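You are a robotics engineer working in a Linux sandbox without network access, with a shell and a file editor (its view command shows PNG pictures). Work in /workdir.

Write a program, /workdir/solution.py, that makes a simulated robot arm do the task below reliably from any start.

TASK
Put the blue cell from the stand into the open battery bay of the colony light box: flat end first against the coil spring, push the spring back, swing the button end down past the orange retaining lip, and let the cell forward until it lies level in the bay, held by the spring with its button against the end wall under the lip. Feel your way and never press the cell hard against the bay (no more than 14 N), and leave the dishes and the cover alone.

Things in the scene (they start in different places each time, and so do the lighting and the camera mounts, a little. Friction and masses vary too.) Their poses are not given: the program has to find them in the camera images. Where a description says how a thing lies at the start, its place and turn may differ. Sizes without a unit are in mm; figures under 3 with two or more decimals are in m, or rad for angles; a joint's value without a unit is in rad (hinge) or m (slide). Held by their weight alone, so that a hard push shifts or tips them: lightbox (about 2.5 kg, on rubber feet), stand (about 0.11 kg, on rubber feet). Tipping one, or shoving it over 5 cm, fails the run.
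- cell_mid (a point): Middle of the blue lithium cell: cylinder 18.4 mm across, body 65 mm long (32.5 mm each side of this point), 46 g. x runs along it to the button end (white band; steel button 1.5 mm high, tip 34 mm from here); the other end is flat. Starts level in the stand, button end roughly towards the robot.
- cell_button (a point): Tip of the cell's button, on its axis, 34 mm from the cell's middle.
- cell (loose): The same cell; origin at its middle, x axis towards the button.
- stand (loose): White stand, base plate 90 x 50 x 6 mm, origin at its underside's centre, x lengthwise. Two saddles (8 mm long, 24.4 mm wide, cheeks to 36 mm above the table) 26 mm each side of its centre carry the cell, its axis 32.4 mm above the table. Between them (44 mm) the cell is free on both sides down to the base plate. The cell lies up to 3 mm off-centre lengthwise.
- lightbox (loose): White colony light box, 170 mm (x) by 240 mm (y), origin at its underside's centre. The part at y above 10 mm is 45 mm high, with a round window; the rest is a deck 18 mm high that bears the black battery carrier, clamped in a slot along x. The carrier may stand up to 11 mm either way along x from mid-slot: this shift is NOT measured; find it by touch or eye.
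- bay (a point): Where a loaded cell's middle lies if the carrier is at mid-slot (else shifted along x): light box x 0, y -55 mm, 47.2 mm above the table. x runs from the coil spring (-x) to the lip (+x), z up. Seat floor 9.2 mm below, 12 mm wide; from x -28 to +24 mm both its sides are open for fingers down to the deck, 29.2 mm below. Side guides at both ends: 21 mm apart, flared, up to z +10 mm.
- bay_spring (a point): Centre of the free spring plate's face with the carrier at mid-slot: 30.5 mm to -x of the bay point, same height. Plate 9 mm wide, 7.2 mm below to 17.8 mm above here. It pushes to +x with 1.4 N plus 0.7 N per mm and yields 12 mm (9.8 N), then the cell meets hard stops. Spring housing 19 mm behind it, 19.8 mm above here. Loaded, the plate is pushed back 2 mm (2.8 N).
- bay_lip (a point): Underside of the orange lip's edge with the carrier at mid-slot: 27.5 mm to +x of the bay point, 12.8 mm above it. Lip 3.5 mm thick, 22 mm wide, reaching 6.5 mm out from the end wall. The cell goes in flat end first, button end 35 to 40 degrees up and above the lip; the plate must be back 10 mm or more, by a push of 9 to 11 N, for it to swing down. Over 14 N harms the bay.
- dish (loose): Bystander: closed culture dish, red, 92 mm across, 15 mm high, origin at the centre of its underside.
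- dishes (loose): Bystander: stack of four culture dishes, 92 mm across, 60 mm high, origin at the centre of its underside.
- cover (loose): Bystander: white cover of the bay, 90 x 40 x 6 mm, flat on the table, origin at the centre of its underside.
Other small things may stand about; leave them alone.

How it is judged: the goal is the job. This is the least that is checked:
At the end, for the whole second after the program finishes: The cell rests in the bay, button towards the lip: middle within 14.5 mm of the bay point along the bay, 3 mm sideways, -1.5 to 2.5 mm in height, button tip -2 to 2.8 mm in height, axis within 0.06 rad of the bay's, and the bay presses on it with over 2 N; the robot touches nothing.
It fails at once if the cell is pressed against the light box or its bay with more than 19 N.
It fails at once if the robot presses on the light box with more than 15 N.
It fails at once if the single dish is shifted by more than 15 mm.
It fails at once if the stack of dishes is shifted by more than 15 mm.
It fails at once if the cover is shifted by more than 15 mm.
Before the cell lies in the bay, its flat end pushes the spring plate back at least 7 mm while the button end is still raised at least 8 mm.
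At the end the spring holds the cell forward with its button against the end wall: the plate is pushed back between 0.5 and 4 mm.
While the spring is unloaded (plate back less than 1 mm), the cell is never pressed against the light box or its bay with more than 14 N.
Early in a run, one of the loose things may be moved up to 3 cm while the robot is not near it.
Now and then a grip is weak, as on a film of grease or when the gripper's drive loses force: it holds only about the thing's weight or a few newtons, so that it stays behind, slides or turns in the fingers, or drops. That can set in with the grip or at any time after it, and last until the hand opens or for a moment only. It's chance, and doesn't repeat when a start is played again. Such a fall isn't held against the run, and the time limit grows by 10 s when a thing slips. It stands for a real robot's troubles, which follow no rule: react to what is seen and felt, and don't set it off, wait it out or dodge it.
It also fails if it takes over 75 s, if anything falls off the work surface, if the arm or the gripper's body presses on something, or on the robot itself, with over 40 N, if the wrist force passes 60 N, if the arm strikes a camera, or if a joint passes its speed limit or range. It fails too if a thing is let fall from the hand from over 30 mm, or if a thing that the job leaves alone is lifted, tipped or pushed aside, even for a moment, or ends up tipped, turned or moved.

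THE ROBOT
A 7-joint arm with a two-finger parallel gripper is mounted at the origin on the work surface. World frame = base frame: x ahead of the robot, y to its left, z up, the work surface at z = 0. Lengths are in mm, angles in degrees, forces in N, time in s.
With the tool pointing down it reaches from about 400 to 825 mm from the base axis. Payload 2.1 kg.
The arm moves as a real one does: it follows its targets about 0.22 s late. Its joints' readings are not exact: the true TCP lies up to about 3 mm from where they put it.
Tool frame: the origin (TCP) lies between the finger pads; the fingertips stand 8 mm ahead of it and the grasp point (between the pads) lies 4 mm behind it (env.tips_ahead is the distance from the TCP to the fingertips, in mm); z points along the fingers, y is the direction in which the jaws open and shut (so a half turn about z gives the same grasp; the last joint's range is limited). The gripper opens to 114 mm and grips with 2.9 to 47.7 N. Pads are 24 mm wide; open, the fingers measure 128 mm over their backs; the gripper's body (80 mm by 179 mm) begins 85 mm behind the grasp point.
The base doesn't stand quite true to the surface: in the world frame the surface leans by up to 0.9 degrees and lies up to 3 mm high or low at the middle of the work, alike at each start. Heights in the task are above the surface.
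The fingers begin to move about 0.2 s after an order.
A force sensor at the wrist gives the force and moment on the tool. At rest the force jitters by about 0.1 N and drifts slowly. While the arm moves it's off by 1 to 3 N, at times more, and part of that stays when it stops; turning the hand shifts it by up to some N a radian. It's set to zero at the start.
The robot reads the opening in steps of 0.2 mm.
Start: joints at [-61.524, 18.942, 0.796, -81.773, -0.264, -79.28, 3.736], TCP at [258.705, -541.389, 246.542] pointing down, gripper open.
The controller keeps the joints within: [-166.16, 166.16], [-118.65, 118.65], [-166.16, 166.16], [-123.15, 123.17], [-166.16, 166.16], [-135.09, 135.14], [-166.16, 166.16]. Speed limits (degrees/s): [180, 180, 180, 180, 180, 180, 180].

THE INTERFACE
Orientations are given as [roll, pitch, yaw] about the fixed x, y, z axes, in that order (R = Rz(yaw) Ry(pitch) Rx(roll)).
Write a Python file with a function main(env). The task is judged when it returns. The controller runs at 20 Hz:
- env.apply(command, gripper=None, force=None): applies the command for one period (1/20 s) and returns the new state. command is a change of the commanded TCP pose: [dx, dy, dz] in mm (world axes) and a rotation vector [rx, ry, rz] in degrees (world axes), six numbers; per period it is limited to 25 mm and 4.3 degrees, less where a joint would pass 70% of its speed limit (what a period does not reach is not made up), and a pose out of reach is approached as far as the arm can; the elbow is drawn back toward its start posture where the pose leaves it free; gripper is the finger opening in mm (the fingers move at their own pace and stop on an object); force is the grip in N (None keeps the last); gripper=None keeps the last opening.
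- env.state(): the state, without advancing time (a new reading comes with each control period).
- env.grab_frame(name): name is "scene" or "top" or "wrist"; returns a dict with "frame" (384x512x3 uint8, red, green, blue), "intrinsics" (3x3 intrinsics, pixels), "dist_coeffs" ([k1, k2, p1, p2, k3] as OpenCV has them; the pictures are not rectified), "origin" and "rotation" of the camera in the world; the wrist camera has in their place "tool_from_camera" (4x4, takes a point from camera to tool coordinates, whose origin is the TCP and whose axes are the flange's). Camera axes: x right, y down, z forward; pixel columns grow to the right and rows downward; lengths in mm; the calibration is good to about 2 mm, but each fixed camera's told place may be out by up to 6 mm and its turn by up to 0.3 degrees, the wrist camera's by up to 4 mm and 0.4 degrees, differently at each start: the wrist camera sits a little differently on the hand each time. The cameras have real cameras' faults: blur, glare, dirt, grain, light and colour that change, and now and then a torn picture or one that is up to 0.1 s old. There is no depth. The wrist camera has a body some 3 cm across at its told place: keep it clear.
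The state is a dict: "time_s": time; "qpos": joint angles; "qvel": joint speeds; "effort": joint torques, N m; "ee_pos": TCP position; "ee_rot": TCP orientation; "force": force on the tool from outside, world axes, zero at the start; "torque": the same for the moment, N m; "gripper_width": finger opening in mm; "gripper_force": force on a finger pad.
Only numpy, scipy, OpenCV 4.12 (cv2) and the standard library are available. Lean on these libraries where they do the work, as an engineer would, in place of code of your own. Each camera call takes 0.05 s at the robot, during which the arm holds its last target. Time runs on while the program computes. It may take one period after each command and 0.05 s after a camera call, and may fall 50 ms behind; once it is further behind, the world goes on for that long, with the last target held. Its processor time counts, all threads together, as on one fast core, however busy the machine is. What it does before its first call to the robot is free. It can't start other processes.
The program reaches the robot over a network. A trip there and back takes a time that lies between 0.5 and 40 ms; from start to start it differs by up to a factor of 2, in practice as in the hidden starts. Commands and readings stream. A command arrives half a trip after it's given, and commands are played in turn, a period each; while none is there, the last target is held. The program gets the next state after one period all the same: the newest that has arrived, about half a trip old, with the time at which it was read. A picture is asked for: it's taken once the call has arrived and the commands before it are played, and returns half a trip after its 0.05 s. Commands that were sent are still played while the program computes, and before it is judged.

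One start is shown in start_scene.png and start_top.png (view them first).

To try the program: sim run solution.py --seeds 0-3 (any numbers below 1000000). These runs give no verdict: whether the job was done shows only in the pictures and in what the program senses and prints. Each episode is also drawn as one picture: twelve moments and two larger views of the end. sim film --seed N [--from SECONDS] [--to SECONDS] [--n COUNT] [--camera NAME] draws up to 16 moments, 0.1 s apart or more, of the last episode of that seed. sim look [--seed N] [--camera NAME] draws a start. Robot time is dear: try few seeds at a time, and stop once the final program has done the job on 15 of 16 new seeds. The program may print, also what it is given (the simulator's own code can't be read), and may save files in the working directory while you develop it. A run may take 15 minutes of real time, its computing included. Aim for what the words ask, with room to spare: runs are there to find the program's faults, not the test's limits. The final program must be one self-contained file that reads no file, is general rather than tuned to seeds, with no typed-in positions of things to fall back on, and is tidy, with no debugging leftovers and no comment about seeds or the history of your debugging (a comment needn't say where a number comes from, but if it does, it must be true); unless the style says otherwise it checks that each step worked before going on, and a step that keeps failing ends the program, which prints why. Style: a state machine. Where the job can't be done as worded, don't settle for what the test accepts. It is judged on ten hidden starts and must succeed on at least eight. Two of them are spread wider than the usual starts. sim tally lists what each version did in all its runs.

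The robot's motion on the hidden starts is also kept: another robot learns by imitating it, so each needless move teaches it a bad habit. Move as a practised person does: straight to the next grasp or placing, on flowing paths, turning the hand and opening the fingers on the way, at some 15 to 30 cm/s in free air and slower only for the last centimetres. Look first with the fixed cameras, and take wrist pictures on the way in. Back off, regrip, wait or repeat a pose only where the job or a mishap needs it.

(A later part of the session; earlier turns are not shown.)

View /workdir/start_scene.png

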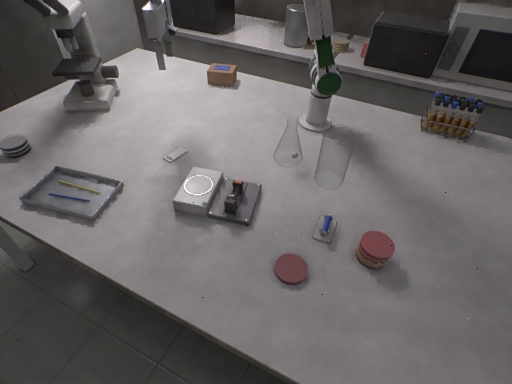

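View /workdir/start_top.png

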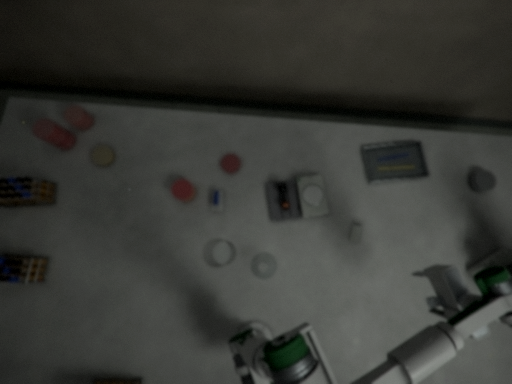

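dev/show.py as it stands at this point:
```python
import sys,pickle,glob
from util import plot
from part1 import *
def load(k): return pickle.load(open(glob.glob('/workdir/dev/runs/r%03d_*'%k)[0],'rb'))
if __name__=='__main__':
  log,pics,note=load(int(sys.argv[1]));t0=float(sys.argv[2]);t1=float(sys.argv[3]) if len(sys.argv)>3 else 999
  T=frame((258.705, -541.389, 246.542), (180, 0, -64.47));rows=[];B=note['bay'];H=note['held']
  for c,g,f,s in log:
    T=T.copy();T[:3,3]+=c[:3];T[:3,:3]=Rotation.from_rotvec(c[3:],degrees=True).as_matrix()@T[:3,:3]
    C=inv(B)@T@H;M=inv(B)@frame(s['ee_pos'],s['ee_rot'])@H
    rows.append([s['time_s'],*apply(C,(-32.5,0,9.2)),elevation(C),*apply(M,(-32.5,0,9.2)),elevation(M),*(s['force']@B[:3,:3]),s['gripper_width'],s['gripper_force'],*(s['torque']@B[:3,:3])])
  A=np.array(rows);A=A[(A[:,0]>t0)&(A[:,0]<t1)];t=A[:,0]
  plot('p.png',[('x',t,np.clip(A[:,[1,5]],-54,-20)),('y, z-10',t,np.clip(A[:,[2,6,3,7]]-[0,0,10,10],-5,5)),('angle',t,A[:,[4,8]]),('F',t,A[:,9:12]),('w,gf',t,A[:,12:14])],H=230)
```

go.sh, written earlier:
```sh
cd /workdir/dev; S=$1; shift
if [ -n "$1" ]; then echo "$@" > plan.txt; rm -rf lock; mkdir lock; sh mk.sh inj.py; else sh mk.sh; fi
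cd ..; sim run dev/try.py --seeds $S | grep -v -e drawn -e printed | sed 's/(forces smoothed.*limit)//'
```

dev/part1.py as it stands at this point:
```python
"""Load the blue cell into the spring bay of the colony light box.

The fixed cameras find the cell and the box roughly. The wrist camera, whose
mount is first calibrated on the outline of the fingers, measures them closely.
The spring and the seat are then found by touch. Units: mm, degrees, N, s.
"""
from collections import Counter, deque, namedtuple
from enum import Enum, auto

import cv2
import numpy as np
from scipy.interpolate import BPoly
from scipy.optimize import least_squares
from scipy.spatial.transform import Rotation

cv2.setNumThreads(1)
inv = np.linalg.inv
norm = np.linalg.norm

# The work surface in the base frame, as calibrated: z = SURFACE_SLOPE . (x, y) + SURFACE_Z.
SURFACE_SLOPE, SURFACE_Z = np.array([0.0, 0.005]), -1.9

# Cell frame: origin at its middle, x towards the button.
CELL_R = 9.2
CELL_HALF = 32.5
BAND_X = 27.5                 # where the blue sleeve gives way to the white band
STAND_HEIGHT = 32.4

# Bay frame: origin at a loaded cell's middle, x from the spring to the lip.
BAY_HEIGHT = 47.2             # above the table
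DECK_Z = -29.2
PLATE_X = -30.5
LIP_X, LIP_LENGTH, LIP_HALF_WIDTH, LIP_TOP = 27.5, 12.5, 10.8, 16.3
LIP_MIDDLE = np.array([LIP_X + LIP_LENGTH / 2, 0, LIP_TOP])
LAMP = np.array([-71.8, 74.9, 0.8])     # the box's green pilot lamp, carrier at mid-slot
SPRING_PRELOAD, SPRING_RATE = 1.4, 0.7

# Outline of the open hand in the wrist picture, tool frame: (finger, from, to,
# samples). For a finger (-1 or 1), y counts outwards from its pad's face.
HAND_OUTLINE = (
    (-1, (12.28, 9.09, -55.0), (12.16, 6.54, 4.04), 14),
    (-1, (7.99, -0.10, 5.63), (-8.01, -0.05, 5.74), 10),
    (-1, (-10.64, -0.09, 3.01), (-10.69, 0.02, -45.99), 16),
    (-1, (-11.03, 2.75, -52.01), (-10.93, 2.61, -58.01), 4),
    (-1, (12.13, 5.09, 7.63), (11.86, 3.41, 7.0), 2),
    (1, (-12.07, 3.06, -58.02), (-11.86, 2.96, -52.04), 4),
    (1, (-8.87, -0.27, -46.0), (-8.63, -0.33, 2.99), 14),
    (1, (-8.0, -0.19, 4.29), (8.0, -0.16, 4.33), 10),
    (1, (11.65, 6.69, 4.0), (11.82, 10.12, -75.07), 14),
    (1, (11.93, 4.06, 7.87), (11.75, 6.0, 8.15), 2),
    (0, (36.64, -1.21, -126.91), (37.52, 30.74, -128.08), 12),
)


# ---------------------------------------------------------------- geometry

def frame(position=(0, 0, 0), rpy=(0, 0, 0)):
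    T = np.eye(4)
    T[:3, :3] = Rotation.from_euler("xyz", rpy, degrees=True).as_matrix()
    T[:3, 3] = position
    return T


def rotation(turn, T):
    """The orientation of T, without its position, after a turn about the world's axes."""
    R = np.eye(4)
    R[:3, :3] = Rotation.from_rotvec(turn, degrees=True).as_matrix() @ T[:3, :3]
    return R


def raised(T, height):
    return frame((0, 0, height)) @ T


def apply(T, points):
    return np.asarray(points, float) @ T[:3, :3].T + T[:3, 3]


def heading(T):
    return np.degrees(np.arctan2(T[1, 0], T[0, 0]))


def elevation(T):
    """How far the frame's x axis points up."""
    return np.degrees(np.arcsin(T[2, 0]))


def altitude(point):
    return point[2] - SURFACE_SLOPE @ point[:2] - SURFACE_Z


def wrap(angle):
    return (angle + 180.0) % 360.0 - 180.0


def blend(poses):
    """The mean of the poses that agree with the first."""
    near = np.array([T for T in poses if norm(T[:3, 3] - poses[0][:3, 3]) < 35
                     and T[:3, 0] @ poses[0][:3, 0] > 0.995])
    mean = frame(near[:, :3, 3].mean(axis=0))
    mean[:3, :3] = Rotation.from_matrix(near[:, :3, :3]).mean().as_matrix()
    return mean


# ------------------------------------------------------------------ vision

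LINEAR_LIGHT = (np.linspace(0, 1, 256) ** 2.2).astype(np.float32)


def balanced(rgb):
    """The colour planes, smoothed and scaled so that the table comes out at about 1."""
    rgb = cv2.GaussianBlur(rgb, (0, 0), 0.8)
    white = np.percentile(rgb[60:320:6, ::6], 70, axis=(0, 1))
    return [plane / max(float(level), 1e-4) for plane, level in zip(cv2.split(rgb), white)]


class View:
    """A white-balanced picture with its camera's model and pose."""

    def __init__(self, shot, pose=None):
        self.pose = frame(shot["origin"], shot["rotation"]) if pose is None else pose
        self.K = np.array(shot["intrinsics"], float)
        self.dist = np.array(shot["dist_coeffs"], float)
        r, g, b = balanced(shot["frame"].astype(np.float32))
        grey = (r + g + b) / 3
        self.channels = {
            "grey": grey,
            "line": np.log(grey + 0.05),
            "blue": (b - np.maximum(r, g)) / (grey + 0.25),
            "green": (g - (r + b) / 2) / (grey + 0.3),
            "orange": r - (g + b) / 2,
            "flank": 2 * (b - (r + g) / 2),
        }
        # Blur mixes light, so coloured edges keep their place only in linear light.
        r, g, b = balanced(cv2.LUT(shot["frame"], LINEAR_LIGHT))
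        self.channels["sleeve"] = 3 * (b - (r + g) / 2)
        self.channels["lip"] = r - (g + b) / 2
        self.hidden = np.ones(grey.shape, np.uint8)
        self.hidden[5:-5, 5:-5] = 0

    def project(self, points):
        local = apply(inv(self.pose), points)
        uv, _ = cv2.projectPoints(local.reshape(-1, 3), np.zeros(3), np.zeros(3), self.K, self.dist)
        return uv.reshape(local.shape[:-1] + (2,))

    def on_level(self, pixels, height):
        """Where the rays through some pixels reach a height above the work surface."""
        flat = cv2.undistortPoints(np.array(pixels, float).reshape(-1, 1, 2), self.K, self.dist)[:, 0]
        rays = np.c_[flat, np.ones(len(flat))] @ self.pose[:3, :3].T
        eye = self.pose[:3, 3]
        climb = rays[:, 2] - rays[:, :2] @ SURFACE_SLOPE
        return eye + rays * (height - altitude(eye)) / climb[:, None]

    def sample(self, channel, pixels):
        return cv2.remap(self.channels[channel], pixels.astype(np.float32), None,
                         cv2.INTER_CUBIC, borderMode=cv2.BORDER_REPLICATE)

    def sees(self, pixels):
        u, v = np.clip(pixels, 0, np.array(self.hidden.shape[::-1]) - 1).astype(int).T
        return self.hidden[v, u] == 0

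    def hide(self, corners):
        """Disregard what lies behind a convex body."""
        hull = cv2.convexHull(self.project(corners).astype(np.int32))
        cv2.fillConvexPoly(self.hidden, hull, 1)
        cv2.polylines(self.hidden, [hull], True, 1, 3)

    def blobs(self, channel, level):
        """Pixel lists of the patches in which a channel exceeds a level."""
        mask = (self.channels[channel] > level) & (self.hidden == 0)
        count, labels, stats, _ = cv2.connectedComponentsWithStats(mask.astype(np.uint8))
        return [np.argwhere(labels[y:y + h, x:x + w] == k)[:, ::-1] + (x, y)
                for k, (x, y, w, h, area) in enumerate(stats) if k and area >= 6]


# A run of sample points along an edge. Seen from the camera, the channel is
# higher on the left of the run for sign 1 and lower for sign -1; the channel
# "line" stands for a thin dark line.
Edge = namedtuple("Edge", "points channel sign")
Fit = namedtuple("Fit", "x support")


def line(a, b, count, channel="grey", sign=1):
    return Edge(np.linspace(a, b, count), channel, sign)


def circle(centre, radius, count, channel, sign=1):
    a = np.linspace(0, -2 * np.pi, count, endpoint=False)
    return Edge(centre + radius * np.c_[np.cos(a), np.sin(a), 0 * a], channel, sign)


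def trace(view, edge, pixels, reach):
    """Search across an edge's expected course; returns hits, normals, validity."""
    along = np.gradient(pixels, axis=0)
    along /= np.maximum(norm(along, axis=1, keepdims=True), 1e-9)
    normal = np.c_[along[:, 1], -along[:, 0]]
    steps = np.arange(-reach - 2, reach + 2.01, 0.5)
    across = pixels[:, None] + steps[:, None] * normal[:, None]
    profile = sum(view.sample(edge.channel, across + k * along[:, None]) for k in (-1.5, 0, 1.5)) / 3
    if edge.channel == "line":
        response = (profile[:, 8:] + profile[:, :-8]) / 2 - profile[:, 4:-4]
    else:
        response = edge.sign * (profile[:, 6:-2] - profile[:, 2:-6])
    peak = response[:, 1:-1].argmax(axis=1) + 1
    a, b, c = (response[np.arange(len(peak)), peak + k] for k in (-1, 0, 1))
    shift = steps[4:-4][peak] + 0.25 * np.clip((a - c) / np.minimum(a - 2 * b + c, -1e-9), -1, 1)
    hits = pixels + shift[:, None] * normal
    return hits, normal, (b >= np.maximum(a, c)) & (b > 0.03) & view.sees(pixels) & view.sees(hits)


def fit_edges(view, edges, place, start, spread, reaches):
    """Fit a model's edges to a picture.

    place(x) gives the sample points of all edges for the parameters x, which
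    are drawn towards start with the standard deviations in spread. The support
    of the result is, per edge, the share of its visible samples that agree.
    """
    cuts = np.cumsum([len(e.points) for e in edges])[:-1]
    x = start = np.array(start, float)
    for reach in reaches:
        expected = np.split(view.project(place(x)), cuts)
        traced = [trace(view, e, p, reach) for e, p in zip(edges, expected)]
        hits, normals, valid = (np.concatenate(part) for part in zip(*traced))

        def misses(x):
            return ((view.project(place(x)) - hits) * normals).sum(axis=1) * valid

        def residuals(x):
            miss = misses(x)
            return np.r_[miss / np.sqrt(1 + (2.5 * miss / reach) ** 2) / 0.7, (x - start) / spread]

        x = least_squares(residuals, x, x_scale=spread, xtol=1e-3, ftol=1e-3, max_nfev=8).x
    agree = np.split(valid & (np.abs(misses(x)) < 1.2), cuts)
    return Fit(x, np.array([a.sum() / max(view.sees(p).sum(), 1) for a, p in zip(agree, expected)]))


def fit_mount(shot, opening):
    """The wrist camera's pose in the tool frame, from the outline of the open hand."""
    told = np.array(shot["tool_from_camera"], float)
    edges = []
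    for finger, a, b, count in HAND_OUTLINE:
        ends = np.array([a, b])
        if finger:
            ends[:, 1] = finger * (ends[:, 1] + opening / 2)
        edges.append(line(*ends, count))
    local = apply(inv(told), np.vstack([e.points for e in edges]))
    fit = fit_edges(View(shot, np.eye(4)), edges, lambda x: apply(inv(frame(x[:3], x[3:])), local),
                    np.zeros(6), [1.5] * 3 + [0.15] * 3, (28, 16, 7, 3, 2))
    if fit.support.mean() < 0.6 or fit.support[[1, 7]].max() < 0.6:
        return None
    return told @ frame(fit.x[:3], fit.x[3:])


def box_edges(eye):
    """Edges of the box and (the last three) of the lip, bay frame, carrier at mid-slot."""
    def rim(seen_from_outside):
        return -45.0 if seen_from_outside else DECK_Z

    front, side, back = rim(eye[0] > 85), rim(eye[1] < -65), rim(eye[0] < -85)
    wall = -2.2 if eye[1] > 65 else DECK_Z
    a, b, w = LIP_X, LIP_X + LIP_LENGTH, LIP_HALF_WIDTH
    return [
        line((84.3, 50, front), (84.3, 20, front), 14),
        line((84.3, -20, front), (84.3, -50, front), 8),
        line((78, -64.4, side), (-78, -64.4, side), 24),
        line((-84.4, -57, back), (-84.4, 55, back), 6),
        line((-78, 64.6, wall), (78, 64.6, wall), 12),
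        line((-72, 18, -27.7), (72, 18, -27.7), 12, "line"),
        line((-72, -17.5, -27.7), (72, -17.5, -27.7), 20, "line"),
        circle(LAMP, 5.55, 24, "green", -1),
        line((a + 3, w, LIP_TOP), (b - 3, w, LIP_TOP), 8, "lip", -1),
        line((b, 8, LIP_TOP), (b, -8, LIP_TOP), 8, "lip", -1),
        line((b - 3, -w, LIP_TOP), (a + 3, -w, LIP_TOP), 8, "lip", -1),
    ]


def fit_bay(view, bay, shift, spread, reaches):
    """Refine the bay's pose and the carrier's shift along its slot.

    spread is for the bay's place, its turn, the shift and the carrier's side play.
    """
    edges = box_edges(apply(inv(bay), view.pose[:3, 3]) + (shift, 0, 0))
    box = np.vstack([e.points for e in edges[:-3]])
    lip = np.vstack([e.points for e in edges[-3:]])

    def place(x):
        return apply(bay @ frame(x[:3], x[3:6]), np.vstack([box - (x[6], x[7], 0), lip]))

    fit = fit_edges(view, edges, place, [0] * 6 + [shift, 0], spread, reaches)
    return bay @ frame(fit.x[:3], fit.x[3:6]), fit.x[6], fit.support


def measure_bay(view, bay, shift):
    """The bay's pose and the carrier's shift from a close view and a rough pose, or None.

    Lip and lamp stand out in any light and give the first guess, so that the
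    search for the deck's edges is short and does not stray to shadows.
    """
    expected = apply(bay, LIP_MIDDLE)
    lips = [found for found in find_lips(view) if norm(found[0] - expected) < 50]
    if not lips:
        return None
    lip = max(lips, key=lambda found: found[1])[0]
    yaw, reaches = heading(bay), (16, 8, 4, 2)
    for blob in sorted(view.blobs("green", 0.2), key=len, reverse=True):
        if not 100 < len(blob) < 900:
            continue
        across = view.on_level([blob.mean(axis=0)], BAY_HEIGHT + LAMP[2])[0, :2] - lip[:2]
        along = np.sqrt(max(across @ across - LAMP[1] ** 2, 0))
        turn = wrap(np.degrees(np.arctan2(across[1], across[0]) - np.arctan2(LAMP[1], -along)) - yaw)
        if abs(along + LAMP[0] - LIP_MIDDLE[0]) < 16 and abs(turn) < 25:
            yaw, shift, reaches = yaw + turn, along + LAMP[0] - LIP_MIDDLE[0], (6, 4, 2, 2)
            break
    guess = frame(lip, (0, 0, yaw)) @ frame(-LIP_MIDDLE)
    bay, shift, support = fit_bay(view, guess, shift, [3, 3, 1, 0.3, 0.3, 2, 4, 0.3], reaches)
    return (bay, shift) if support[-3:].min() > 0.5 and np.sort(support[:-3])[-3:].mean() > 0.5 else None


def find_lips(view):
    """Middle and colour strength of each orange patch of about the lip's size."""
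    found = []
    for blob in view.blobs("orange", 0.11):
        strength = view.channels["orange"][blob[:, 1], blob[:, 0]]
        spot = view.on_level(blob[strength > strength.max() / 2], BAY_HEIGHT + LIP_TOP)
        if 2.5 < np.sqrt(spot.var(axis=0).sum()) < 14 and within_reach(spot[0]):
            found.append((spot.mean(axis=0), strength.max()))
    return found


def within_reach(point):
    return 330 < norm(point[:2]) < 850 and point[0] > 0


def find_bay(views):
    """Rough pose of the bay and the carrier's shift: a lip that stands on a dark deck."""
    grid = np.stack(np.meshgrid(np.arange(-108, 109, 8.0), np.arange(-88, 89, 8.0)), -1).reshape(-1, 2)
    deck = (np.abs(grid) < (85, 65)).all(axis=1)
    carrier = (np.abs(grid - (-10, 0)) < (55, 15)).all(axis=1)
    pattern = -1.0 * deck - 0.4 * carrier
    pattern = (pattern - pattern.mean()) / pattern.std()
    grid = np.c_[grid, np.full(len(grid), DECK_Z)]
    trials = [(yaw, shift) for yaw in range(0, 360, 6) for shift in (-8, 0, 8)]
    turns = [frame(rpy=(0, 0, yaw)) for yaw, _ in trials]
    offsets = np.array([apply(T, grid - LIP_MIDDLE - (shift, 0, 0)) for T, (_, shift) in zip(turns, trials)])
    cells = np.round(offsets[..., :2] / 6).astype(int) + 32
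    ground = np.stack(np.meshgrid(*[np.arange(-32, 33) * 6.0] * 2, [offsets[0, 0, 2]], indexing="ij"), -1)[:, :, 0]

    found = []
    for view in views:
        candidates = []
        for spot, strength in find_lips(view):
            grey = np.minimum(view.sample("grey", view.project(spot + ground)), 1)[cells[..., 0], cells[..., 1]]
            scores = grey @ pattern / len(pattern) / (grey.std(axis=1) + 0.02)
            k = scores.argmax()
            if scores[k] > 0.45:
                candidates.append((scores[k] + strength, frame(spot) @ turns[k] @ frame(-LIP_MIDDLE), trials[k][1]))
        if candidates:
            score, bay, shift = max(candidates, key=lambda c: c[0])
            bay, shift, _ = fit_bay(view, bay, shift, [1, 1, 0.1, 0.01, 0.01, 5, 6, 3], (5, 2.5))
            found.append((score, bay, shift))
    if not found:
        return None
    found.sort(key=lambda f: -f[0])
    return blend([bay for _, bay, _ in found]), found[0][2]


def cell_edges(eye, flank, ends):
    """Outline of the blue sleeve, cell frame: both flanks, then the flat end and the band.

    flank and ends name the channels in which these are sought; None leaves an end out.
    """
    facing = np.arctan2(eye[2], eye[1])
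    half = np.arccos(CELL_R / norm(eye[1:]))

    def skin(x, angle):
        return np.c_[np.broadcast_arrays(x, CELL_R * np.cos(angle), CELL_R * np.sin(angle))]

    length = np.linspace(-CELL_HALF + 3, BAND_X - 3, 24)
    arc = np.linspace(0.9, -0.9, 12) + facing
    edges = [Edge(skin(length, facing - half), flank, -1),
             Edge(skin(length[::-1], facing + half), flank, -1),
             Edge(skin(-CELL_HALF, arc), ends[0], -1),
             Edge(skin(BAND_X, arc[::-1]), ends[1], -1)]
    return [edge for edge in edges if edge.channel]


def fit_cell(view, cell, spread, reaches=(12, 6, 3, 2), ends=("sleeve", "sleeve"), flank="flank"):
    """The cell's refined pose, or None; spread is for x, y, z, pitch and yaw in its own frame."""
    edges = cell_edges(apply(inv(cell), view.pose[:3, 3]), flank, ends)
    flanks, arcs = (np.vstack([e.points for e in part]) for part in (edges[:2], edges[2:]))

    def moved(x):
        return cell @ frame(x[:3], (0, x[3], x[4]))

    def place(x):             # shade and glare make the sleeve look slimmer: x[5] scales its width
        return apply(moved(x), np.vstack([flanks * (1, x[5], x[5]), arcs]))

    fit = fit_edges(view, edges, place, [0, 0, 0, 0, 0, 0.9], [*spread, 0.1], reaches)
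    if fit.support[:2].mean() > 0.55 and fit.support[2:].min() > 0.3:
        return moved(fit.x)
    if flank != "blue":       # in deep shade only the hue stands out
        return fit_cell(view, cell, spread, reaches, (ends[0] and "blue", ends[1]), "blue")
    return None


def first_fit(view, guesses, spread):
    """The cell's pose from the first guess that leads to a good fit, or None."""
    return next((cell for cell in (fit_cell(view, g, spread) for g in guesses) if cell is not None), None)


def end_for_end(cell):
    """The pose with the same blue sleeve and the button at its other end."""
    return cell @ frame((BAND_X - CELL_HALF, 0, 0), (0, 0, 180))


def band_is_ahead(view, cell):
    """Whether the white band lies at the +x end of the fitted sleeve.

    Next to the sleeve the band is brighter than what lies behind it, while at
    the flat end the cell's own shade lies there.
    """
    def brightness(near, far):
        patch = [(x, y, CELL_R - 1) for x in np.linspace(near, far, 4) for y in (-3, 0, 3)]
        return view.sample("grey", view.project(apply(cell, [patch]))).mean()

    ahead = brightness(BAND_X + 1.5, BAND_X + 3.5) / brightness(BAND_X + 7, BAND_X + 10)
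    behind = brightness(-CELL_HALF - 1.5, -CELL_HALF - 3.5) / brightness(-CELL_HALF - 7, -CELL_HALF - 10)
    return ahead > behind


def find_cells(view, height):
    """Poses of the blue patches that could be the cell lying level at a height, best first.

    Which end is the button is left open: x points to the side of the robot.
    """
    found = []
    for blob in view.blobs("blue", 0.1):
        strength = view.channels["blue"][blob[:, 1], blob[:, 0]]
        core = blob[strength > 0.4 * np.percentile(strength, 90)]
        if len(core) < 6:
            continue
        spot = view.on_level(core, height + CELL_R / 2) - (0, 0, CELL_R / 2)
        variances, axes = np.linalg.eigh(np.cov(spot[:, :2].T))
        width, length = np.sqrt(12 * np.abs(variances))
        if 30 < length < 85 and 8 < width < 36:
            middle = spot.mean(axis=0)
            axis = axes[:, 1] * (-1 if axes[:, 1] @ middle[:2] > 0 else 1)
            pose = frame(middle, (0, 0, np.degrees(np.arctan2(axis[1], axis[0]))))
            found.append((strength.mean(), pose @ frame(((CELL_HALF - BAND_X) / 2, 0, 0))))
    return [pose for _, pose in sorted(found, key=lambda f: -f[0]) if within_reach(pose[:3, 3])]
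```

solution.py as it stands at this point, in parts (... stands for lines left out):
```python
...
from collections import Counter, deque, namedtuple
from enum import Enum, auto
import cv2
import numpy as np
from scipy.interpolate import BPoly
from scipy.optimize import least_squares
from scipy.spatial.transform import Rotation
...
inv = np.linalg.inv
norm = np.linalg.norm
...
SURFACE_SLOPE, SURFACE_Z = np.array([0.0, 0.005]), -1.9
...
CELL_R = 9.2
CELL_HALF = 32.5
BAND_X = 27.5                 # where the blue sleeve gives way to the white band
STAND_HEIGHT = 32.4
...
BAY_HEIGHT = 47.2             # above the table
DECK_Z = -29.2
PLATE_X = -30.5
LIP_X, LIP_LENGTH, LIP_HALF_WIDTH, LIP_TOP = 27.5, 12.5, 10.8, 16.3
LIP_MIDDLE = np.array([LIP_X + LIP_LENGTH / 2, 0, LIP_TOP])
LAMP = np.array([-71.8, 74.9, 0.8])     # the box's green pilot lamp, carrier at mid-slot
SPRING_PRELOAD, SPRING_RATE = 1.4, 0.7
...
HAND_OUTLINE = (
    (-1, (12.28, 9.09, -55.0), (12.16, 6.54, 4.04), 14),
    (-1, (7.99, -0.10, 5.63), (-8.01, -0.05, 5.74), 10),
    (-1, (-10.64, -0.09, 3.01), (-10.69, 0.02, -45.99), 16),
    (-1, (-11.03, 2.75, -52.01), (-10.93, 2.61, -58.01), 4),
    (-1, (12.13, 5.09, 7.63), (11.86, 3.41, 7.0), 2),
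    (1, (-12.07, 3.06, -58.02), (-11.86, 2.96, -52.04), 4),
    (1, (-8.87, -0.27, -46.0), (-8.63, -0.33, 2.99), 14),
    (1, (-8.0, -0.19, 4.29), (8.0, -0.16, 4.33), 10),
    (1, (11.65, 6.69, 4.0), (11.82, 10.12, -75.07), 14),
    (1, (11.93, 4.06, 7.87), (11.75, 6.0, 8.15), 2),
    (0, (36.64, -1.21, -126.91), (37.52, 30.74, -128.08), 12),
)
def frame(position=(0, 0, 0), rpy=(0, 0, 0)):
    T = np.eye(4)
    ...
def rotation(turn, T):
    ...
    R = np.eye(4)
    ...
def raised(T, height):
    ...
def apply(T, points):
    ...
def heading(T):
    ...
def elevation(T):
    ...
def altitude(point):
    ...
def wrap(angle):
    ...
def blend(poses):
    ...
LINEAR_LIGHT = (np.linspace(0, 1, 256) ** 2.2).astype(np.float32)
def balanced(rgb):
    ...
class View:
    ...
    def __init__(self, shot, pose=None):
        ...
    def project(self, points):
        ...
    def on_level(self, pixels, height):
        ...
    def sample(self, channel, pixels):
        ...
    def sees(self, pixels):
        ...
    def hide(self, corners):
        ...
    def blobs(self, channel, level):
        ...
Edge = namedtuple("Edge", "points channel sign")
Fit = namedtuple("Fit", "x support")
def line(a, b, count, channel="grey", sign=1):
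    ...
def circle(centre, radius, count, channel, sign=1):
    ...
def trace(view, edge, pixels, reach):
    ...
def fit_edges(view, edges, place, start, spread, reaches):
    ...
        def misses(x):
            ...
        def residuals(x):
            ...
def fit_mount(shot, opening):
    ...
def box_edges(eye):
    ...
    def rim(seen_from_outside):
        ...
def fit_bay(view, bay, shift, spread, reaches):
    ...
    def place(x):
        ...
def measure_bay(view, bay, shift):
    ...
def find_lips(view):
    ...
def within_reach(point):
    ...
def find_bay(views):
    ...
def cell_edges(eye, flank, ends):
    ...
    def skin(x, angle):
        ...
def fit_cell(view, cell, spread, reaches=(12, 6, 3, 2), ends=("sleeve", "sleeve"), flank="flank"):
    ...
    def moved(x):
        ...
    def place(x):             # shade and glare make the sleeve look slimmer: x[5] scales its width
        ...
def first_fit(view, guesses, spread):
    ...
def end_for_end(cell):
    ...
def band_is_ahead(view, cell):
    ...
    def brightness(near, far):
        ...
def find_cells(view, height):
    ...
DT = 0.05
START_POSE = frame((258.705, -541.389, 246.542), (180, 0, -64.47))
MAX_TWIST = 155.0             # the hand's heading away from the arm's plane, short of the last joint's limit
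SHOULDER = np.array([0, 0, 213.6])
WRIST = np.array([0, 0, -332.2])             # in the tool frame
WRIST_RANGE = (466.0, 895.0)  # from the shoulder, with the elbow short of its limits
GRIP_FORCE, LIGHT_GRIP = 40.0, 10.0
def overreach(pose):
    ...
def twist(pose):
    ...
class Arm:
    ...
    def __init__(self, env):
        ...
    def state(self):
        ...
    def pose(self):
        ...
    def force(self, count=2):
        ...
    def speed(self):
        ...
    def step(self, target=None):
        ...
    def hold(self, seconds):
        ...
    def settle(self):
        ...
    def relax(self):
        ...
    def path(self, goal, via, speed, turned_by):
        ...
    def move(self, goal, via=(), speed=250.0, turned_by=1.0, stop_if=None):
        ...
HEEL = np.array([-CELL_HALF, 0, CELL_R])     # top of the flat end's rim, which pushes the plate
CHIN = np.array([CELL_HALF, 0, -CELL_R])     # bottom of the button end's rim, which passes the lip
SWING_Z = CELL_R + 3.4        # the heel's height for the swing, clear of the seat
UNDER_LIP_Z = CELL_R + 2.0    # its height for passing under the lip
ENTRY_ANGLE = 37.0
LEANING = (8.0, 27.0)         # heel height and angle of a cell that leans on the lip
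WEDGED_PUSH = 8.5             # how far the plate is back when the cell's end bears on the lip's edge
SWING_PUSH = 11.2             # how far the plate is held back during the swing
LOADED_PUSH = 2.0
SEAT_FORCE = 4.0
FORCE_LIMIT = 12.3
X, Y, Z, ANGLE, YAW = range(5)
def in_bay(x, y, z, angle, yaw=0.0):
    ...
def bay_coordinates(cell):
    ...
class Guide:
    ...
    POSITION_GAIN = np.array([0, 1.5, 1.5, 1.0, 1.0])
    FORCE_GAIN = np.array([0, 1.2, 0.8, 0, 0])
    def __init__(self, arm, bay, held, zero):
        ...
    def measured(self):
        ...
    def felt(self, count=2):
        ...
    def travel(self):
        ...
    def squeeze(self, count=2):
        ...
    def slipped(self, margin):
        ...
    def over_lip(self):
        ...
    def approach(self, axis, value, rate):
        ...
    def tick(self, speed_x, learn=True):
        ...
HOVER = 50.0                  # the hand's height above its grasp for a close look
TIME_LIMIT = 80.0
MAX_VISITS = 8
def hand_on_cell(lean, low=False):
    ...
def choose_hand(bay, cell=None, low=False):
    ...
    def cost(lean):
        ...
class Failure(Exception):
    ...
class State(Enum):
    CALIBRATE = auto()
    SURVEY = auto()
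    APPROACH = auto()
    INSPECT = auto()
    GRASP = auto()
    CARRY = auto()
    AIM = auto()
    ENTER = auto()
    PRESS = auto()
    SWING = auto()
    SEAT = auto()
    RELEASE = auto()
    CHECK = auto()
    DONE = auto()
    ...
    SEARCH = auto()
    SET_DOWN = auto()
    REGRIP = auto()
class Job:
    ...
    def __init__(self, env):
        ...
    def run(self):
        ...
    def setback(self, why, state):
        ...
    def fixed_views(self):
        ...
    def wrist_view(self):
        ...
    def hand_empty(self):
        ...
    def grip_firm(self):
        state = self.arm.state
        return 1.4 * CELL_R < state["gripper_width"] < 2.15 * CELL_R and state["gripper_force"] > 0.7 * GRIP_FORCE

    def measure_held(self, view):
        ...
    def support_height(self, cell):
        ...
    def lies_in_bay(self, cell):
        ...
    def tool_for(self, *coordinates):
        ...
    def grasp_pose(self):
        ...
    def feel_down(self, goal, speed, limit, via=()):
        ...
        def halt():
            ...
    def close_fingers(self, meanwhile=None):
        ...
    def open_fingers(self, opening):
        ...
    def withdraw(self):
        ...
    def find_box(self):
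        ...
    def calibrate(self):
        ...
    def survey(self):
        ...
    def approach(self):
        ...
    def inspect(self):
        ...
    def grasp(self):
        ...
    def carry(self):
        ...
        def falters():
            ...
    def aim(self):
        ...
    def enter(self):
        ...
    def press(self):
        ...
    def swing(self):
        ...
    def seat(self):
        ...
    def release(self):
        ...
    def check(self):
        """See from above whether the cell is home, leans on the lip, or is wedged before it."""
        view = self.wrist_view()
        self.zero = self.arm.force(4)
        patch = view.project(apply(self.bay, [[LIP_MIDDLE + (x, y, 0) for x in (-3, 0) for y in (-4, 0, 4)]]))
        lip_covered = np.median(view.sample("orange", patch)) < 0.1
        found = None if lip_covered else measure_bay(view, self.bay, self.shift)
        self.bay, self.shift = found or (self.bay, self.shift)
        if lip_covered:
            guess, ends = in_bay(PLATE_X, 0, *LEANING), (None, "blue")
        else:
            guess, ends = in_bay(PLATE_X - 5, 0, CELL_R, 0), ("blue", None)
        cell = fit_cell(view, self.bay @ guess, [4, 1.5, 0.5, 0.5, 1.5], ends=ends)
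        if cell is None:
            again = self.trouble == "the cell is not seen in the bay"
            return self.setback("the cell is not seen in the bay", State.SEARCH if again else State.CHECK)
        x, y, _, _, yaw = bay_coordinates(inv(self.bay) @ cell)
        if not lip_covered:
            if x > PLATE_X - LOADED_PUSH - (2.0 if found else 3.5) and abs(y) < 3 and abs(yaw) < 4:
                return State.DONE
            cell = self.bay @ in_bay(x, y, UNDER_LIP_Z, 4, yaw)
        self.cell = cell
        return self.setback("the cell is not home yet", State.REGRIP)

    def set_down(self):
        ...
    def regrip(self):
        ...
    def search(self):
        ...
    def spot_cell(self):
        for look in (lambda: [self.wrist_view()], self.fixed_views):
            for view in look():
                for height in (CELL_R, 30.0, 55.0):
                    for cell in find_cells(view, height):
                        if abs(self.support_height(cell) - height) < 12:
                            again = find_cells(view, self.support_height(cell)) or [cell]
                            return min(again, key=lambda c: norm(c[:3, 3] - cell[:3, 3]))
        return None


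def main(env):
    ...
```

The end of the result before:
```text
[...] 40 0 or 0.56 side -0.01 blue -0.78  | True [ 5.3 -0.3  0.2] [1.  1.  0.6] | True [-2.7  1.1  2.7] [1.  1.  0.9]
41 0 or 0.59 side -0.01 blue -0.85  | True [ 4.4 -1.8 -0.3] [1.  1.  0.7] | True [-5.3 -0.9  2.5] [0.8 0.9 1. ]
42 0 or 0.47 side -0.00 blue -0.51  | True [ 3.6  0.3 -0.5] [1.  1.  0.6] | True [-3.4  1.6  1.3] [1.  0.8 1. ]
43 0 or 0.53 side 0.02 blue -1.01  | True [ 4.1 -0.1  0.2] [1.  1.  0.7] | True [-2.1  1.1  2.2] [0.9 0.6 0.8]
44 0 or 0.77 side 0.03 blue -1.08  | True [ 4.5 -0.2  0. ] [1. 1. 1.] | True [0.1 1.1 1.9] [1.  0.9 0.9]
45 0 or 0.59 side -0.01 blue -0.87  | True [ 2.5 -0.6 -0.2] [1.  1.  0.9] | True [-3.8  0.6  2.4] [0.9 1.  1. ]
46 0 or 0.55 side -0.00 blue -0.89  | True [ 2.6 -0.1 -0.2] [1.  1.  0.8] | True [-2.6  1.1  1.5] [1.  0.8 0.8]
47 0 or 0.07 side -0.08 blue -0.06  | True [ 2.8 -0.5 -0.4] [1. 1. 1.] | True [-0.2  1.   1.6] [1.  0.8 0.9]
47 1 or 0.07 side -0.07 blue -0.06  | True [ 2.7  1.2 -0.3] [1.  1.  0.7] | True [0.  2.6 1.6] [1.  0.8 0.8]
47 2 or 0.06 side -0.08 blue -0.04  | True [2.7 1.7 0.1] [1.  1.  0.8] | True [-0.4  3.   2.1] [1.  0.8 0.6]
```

```bash
cd /workdir/dev && python3 - <<'E'
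s=open('part2.py').read()
def rep(a,b):
    global s
    assert s.count(a)==1,a
    s=s.replace(a,b)
rep('''        patch = view.project(apply(self.bay, [[LIP_MIDDLE + (x, y, 0) for x in (-3, 0) for y in (-4, 0, 4)]]))
        lip_covered = np.median(view.sample("orange", patch)) < 0.1
''','''        lip_covered = not lip_shows(view, self.bay)
''')
rep('''return 1.4 * CELL_R < state["gripper_width"] < 2.15''','''return 1.65 * CELL_R < state["gripper_width"] < 2.15''')
rep('''            for view in look():
                for height''','''            for view in look():
                for cell in find_cells(view, BAY_HEIGHT + 4):
                    if self.lies_in_bay(cell):
                        return cell
                for height''')
open('part2.py','w').write(s)
s=open('part1.py').read()
rep('''def within_reach(point):''','''def lip_shows(view, bay):
    """Whether the lip is more orange than what lies beside it, which holds even through haze."""
    def orange(across):
        patch = [LIP_MIDDLE + (x, y, 0) for x in (-3, 0) for y in across]
        return np.median(view.sample("orange", view.project(apply(bay, [patch]))))

    return orange((-4, 0, 4)) - orange((-19, -17, 17, 19)) > 0.04


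def within_reach(point):''')
open('part1.py','w').write(s)
E
sh go.sh 28,32,33,34 none:never:0 grease:swing:0.8 grease:press:0.2 drop:enter:0.3
```

```text
seed 28: ran (18.66 s, 0.25 s of it while the program computed)
  peaks : {'wrist_N': 10.79, 'joint_speed': 0.33}
    INJECT none never 0.0
       4.9 inspect [466.88 342.37  32.23] -178.2 F0[-0.14  0.38  0.11]
       6.4 grasp held[ 2.93  0.   -4.12] y-0.66
       8.7 aim held[ 2.42 -0.   -3.41] 0.1 bay[560.72  64.44  45.45][ -0.01   0.19 161.58] s-9.5 F1[ 0.33 -0.14 -0.81]
      11.7 press [-41.51   0.32  12.1   37.54  -0.04] F[ 8.2   0.81 -0.38] plate -31.6 trim[-0.29  0.32 -0.4   0.08] max8.4
      14.1 swing [-43.02  -0.16  12.23   0.55   0.04] F[10.2  -0.1   2.26] plate -31.6 trim[ 1.15  4.59 -1.3   0.09] max11.7
      15.7 seat [-33.82  -0.29  11.53  -0.83   0.03] F[ 0.05 -0.26  4.27] plate -31.6 trim[ 1.15  4.59 -1.3   0.09] max10.4
      17.3 check F3[0.   0.37 0.05] [ 2.96 -0.67  0.01  0.05 -0.27  0.93] [1. 1. 1.]
    The cell is loaded.
    /workdir/dev/runs/r048_605.pkl
seed 32: ran (26.47 s, 0.11 s of it while the program computed)
  peaks : {'wrist_N': 13.63, 'joint_speed': 0.36}
    INJECT grease swing 0.8
       4.6 inspect [497.41 215.08  31.59] -160.9 F0[ 0.3   0.16 -0.08]
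       6.2 grasp held[ 2.53  0.   -4.32] y-0.17
       8.5 aim held[ 2.3   0.   -4.14] -0.1 bay[ 479.84 -106.9    43.39][ -0.07   0.47 173.04] s5.9 F1[ 0.47  0.02 -0.82]
      11.8 press [-43.81   0.08  12.52  37.61  -0.02] F[ 8.21 -0.31 -0.67] plate -33.9 trim[-0.12 -0.78 -0.47 -0.  ] max8.3
      fault at 12.61
    12.7 s: the cell slides in the fingers; next SET_DOWN
      12.7 swing [-50.84   0.31  11.2   31.01  -0.03] F[ 5.91 -0.36  1.74] plate -33.9 trim[-0.67  0.94 -0.95  0.02] max11.3
      13.9 set_down 
      15.2 regrip 
      16.7 press [-47.48  -0.08  12.48  37.49   0.36] F[ 8.26 -0.63  0.04] plate -37.5 trim[ 0.19 -0.83 -0.37 -0.26] max8.5
    19.1 s: the cell caught on its way down; next PRESS
      19.1 swing [-45.03  -0.25  14.94   4.45  -0.09] F[ 7.89 -0.44  0.31] plate -37.5 trim[-0.93  3.97 -1.47 -0.38] max12.7
      19.7 press [-45.85  -0.24  14.81   5.6   -0.05] F[ 8.44 -0.51  0.89] plate -35.8 trim[-1.05  3.33 -1.24 -0.34] max8.7
    20.5 s: the cell caught on its way down; next PRESS
      20.5 swing [-46.18  -0.2   14.99   6.09  -0.08] F[ 8.51 -0.5  -0.38] plate -35.8 trim[-1.15  3.2  -1.23 -0.31] max14.8
      20.5 press [-46.18  -0.2   14.99   6.09  -0.08] F[ 8.51 -0.5  -0.38] plate -35.9 trim[-1.15  3.2  -1.23 -0.31] max8.7
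    21.4 s: the cell caught on its way down; next PRESS
      21.4 swing [-45.69  -0.2   15.22   6.25  -0.07] F[ 8.34 -0.5  -2.64] plate -35.9 trim[-1.31  3.04 -1.22 -0.27] max13.9
      21.4 press [-45.69  -0.2   15.22   6.25  -0.07] F[ 8.34 -0.5  -2.64] plate -36.4 trim[-1.31  3.04 -1.22 -0.27] max8.5
    22.3 s: the cell caught on its way down; next PRESS
      22.3 swing [-46.69  -0.19  15.09   6.9   -0.06] F[ 9.03 -0.76 -1.92] plate -36.4 trim[-1.53  2.71 -1.26 -0.25] max14.0
      22.3 press [-46.69  -0.19  15.09   6.9   -0.06] F[ 9.03 -0.76 -1.92] plate -36.1 trim[-1.53  2.71 -1.26 -0.25] max9.2
    23.3 s: the cell caught on its way down; next PRESS
      23.3 swing [-46.44  -0.23  15.17   7.08  -0.05] F[ 8.56 -0.22 -2.49] plate -36.1 trim[-1.86  2.85 -1.29 -0.21] max13.0
      23.3 press [-46.44  -0.23  15.17   7.08  -0.05] F[ 8.56 -0.22 -2.49] plate -36.6 trim[-1.86  2.85 -1.29 -0.21] max8.8
    24.2 s: the cell caught on its way down; next PRESS
      24.2 swing [-46.63  -0.23  15.16   7.25  -0.04] F[ 8.56 -0.46 -2.69] plate -36.6 trim[-1.89  2.89 -1.33 -0.19] max13.3
      24.2 press [-46.63  -0.23  15.16   7.25  -0.04] F[ 8.56 -0.46 -2.69] plate -36.3 trim[-1.89  2.89 -1.33 -0.19] max9.1
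    25.2 s: the cell caught on its way down; next PRESS
      25.2 swing [-46.49  -0.25  15.17   7.34  -0.02] F[ 8.71 -0.09 -2.63] plate -36.3 trim[-1.98  2.85 -1.33 -0.17] max12.7
    Stopped: PRESS keeps failing: the cell caught on its way down
    /workdir/dev/runs/r050_538.pkl
seed 33: ran (37.52 s, 0.17 s of it while the program computed)
  peaks : {'wrist_N': 19.55, 'joint_speed': 0.35}
    INJECT drop enter 0.3
       4.6 inspect [556.1  301.43  31.69] 162.9 F0[-0.37 -0.42  0.06]
       6.1 grasp held[ 4.63  0.   -4.3 ] y0.74
       8.3 aim held[ 6.53 -0.   -4.13] 0.2 bay[607.92   7.16  43.67][  0.03   0.52 170.62] s2.4 F1[ 0.21 -0.26 -0.78]
      fault at 8.59
    9.4 s: the cell slipped from the fingers; next SEARCH
      10.3 search 
      11.7 inspect [576.57  43.52  25.22] 170.2 F0[-0.35 -0.12 -0.37]
    12.5 s: the fingers met something on the way to the cell; next SEARCH
      12.5 grasp held[ 6.53 -0.   -4.13] y-0.59
      14.2 search 
      15.4 inspect [576.38  43.34  25.21] 170.2 F0[-0.4  -0.24 -0.07]
    16.2 s: the fingers met something on the way to the cell; next SEARCH
      16.2 grasp held[ 6.53 -0.   -4.13] y-0.53
      17.9 search 
      19.1 inspect [576.38  43.45  25.29] 170.2 F0[-0.25 -0.24 -0.39]
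    19.9 s: the fingers met something on the way to the cell; next SEARCH
      19.9 grasp held[ 6.53 -0.   -4.13] y-0.42
      21.6 search 
      22.7 inspect [576.38  43.48  25.32] 170.3 F0[-0.14 -0.44 -0.19]
    23.5 s: the fingers met something on the way to the cell; next SEARCH
      23.5 grasp held[ 6.53 -0.   -4.13] y-1.03
      25.2 search 
      26.4 inspect [576.35  43.54  25.29] 170.1 F0[-0.11 -0.36 -0.22]
    27.2 s: the fingers met something on the way to the cell; next SEARCH
      27.2 grasp held[ 6.53 -0.   -4.13] y-0.65
      28.9 search 
      30.1 inspect [576.36  43.52  25.25] 170.2 F0[-0.12 -0.58 -0.43]
    30.9 s: the fingers met something on the way to the cell; next SEARCH
      30.9 grasp held[ 6.53 -0.   -4.13] y-0.88
      32.6 search 
      33.7 inspect [576.38  43.53  25.28] 170.2 F0[-0.21 -0.57 -0.38]
    34.5 s: the fingers met something on the way to the cell; next SEARCH
      34.5 grasp held[ 6.53 -0.   -4.13] y-0.89
      36.2 search 
    Stopped: APPROACH keeps failing: the fingers met something on the way to the cell
    /workdir/dev/runs/r051_501.pkl
seed 34: ran (22.7 s, 0.23 s of it while the program computed)
  peaks : {'wrist_N': 11.54, 'joint_speed': 0.36}
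    INJECT grease press 0.2
       5.0 inspect [541.37 231.51  31.77] -178.9 F0[ 0.4  -0.04 -0.34]
       6.5 grasp held[ 2.14  0.   -3.98] y-0.25
       8.8 aim held[ 1.97  0.   -4.05] -0.2 bay[481.63 -46.97  45.02][   0.06    0.23 -173.29] s-0.0 F1[-0.16  0.19 -0.63]
      fault at 10.65
    11.4 s: the cell slides in the fingers; next SET_DOWN
      11.4 press [-39.08   0.4   13.2   37.26  -0.05] F[ 3.8  -0.3   1.95] plate -31.1 trim[-0.55  0.24 -0.18  0.03] max4.5
      13.0 set_down 
      14.0 regrip 
      15.5 press [-44.36   0.87  12.65  37.39  -0.11] F[ 8.21  0.03 -0.92] plate -34.6 trim[-0.61 -0.63 -0.42 -0.07] max8.4
      17.9 swing [-44.33   0.78  13.9    0.89  -0.18] F[10.34 -0.1   4.16] plate -34.6 trim[-5.02  3.92 -1.4   0.28] max11.5
      19.8 seat [-36.61  -0.11  11.14  -0.47   0.1 ] F[4.88 1.61 5.92] plate -34.6 trim[-5.02  3.92 -1.4   0.28] max11.2
      21.4 check F3[ 0.34 -0.13 -0.29] [ 4.5  -0.42  0.02 -0.03 -0.01  0.96] [1.   0.96 0.58]
    The cell is loaded.
    /workdir/dev/runs/r049_620.pkl
4 run
```

```bash
cd /workdir/dev && python3 show.py 50 11 22; cd /workdir; sim film --seed 32 --from 12.4 --to 20.4 --n 12 --camera wrist; sim film --seed 33 --from 8.5 --to 13 --n 8 --camera wrist
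```

View /workdir/dev/p.png

```text
picture: /workdir/pics/part_2_32.png
picture: /workdir/pics/part_3_33.png
```

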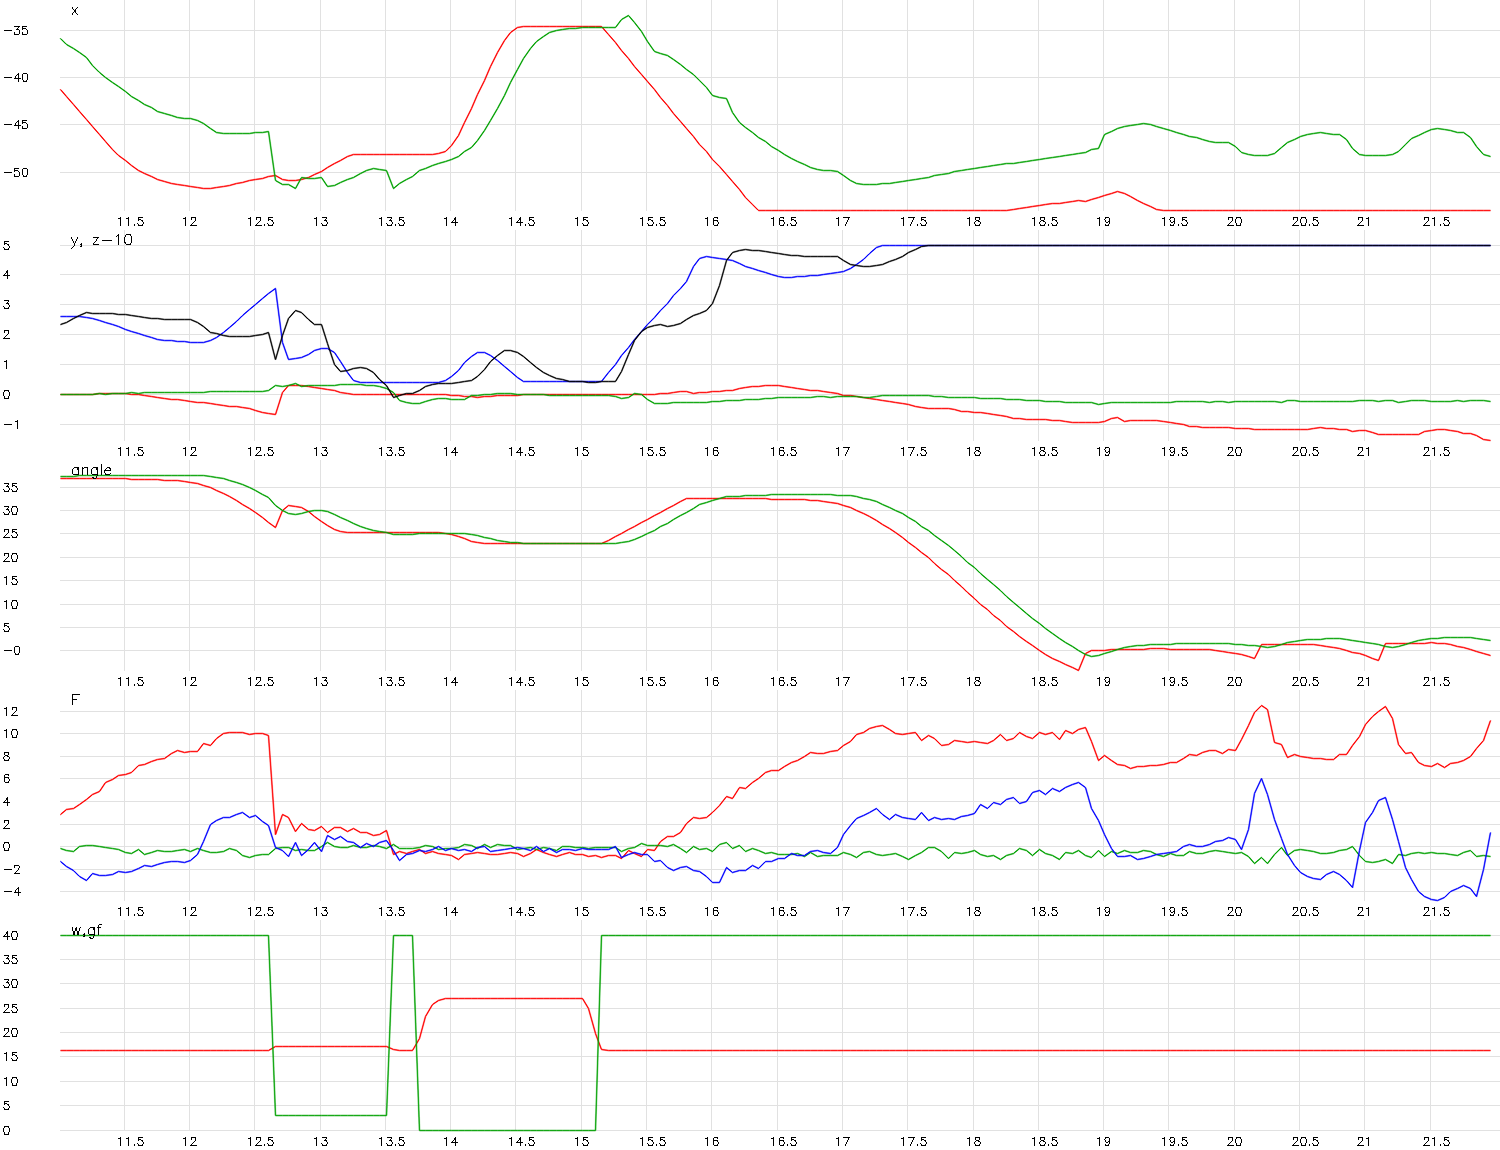

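View /workdir/pics/part_3_33.png

```bash
cd /workdir/dev && python3 - <<'E'
from show import *
log,_,n=load(51);B=n['bay']
for c,g,f,s in log:
    if 11.7<s['time_s']<13: print(round(s['time_s'],2),g,round(s['gripper_width'],1),np.round(apply(inv(B),s['ee_pos']),1),np.round(s['force']@B[:3,:3],1),np.round(c[:3],1))
E
```

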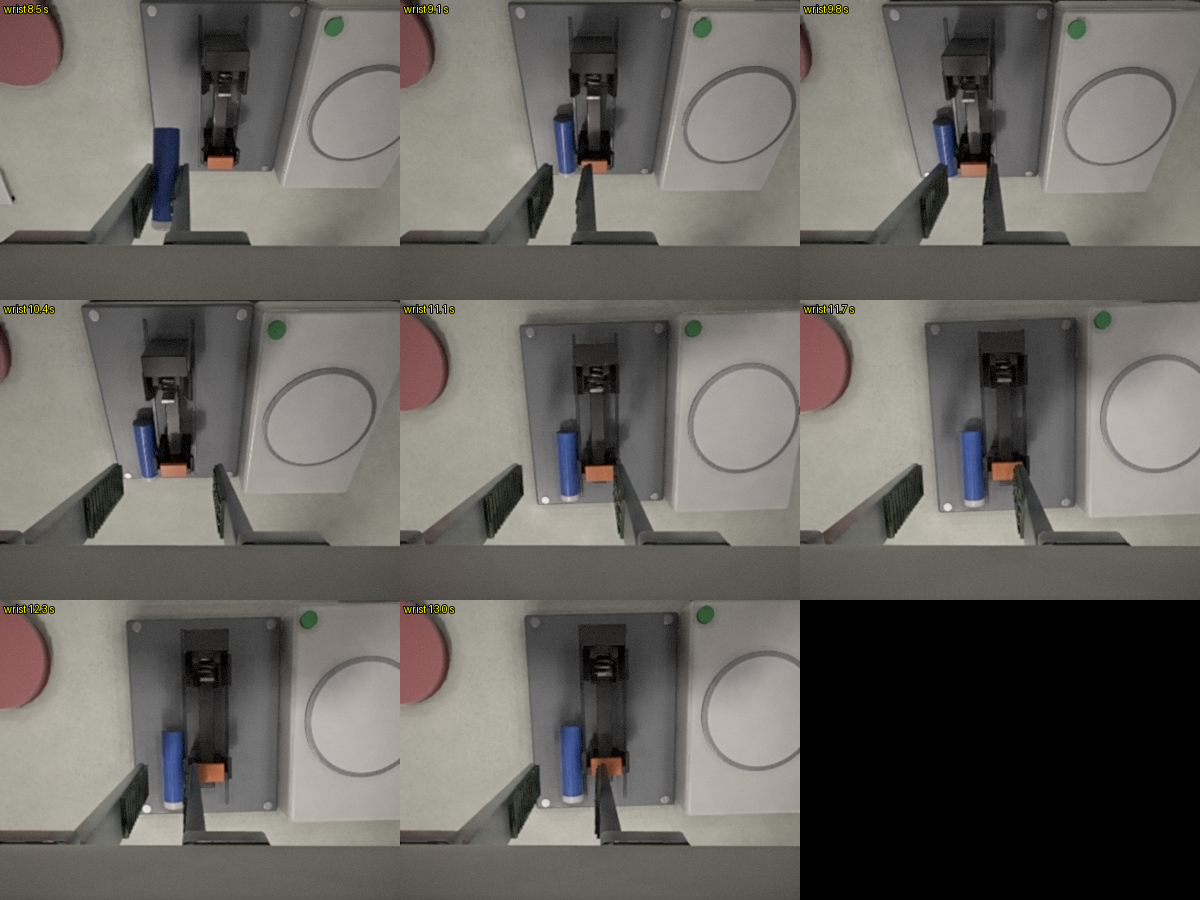

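```text
11.75 28 64.0 [ 36.  -29.4  33.5] [ 0.4  0.4 -0.3] [-0.   0.  -0.1]
11.8 28 64.0 [ 35.9 -29.3  33.5] [ 0.3  0.3 -0.4] [-0.   0.  -0.3]
11.85 28 64.0 [ 35.8 -29.3  33.5] [ 0.5  0.3 -0.2] [-0.1  0.  -0.5]
11.9 28 61.1 [ 35.8 -29.3  33.4] [ 0.6  0.4 -0.2] [-0.1  0.1 -0.8]
11.95 28 55.6 [ 35.9 -29.4  33.3] [ 0.5  0.5 -0.2] [-0.1  0.1 -1. ]
12.0 28 49.4 [ 35.8 -29.5  33.2] [ 0.2  0.3 -0.2] [-0.1  0.1 -1.3]
12.05 28 42.8 [ 35.8 -29.7  32.9] [ 0.2  0.1 -0.1] [-0.2  0.1 -1.4]
12.1 28 36.1 [ 35.8 -29.8  32.6] [ 0.4  0.1 -0.4] [-0.2  0.1 -1.5]
12.15 28 30.9 [ 35.9 -29.9  32.1] [ 0.6  0.4 -0.4] [-0.1  0.1 -1.5]
12.2 28 29.1 [ 35.9 -30.   31.2] [ 0.4  0.4 -0. ] [-0.1  0.1 -1.5]
12.25 28 28.4 [ 36.1 -30.1  29.8] [0.3 0.2 0.1] [-0.1  0.1 -1.5]
12.3 28 28.1 [ 36.4 -30.2  28.2] [0.5 0.6 0.2] [-0.1  0.1 -1.5]
12.35 28 28.1 [ 36.3 -30.2  27.4] [1.9 0.8 7.5] [-0.1  0.1 -1.5]
12.4 28 28.1 [ 36.3 -30.2  27.1] [ 4.3  0.3 13.7] [-0.1  0.1 -1.5]
12.45 28 28.1 [ 36.3 -30.2  26.9] [ 5.9  0.3 18.6] [ 1.3 -0.5  8.7]
12.5 28 28.1 [ 36.3 -30.2  26.8] [ 6.7  0.3 18.8] [0. 0. 0.]
12.55 30 28.1 [ 36.3 -30.1  26.9] [ 6.1  0.2 18.2] [0. 0. 0.]
12.6 40 28.1 [ 36.3 -30.1  26.9] [ 5.1  0.  17. ] [0. 0. 0.]
12.65 40 28.1 [ 36.3 -30.1  27. ] [ 4.1  0.  14.5] [0.  0.  0.4]
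12.7 40 28.1 [ 36.3 -30.1  27. ] [ 3.3 -0.  12.7] [0.  0.  1.1]
12.75 40 29.2 [ 36.3 -30.7  27.1] [ 2.7 -0.6 10.9] [0. 0. 2.]
12.8 40 32.6 [ 36.3 -32.3  27.3] [ 1.6 -3.3  9. ] [ 0.  -0.   3.1]
12.85 40 37.2 [ 36.2 -34.4  27.5] [ 2.  -4.9  6.1] [0.  0.  4.1]
12.9 40 39.1 [ 35.9 -33.6  27.8] [ 0.2 -1.4  1.5] [0.  0.  4.9]
12.95 40 39.6 [ 37.6 -31.3  28.5] [-0.7 -0.2 -0.9] [-0.  -0.   5.5]
```

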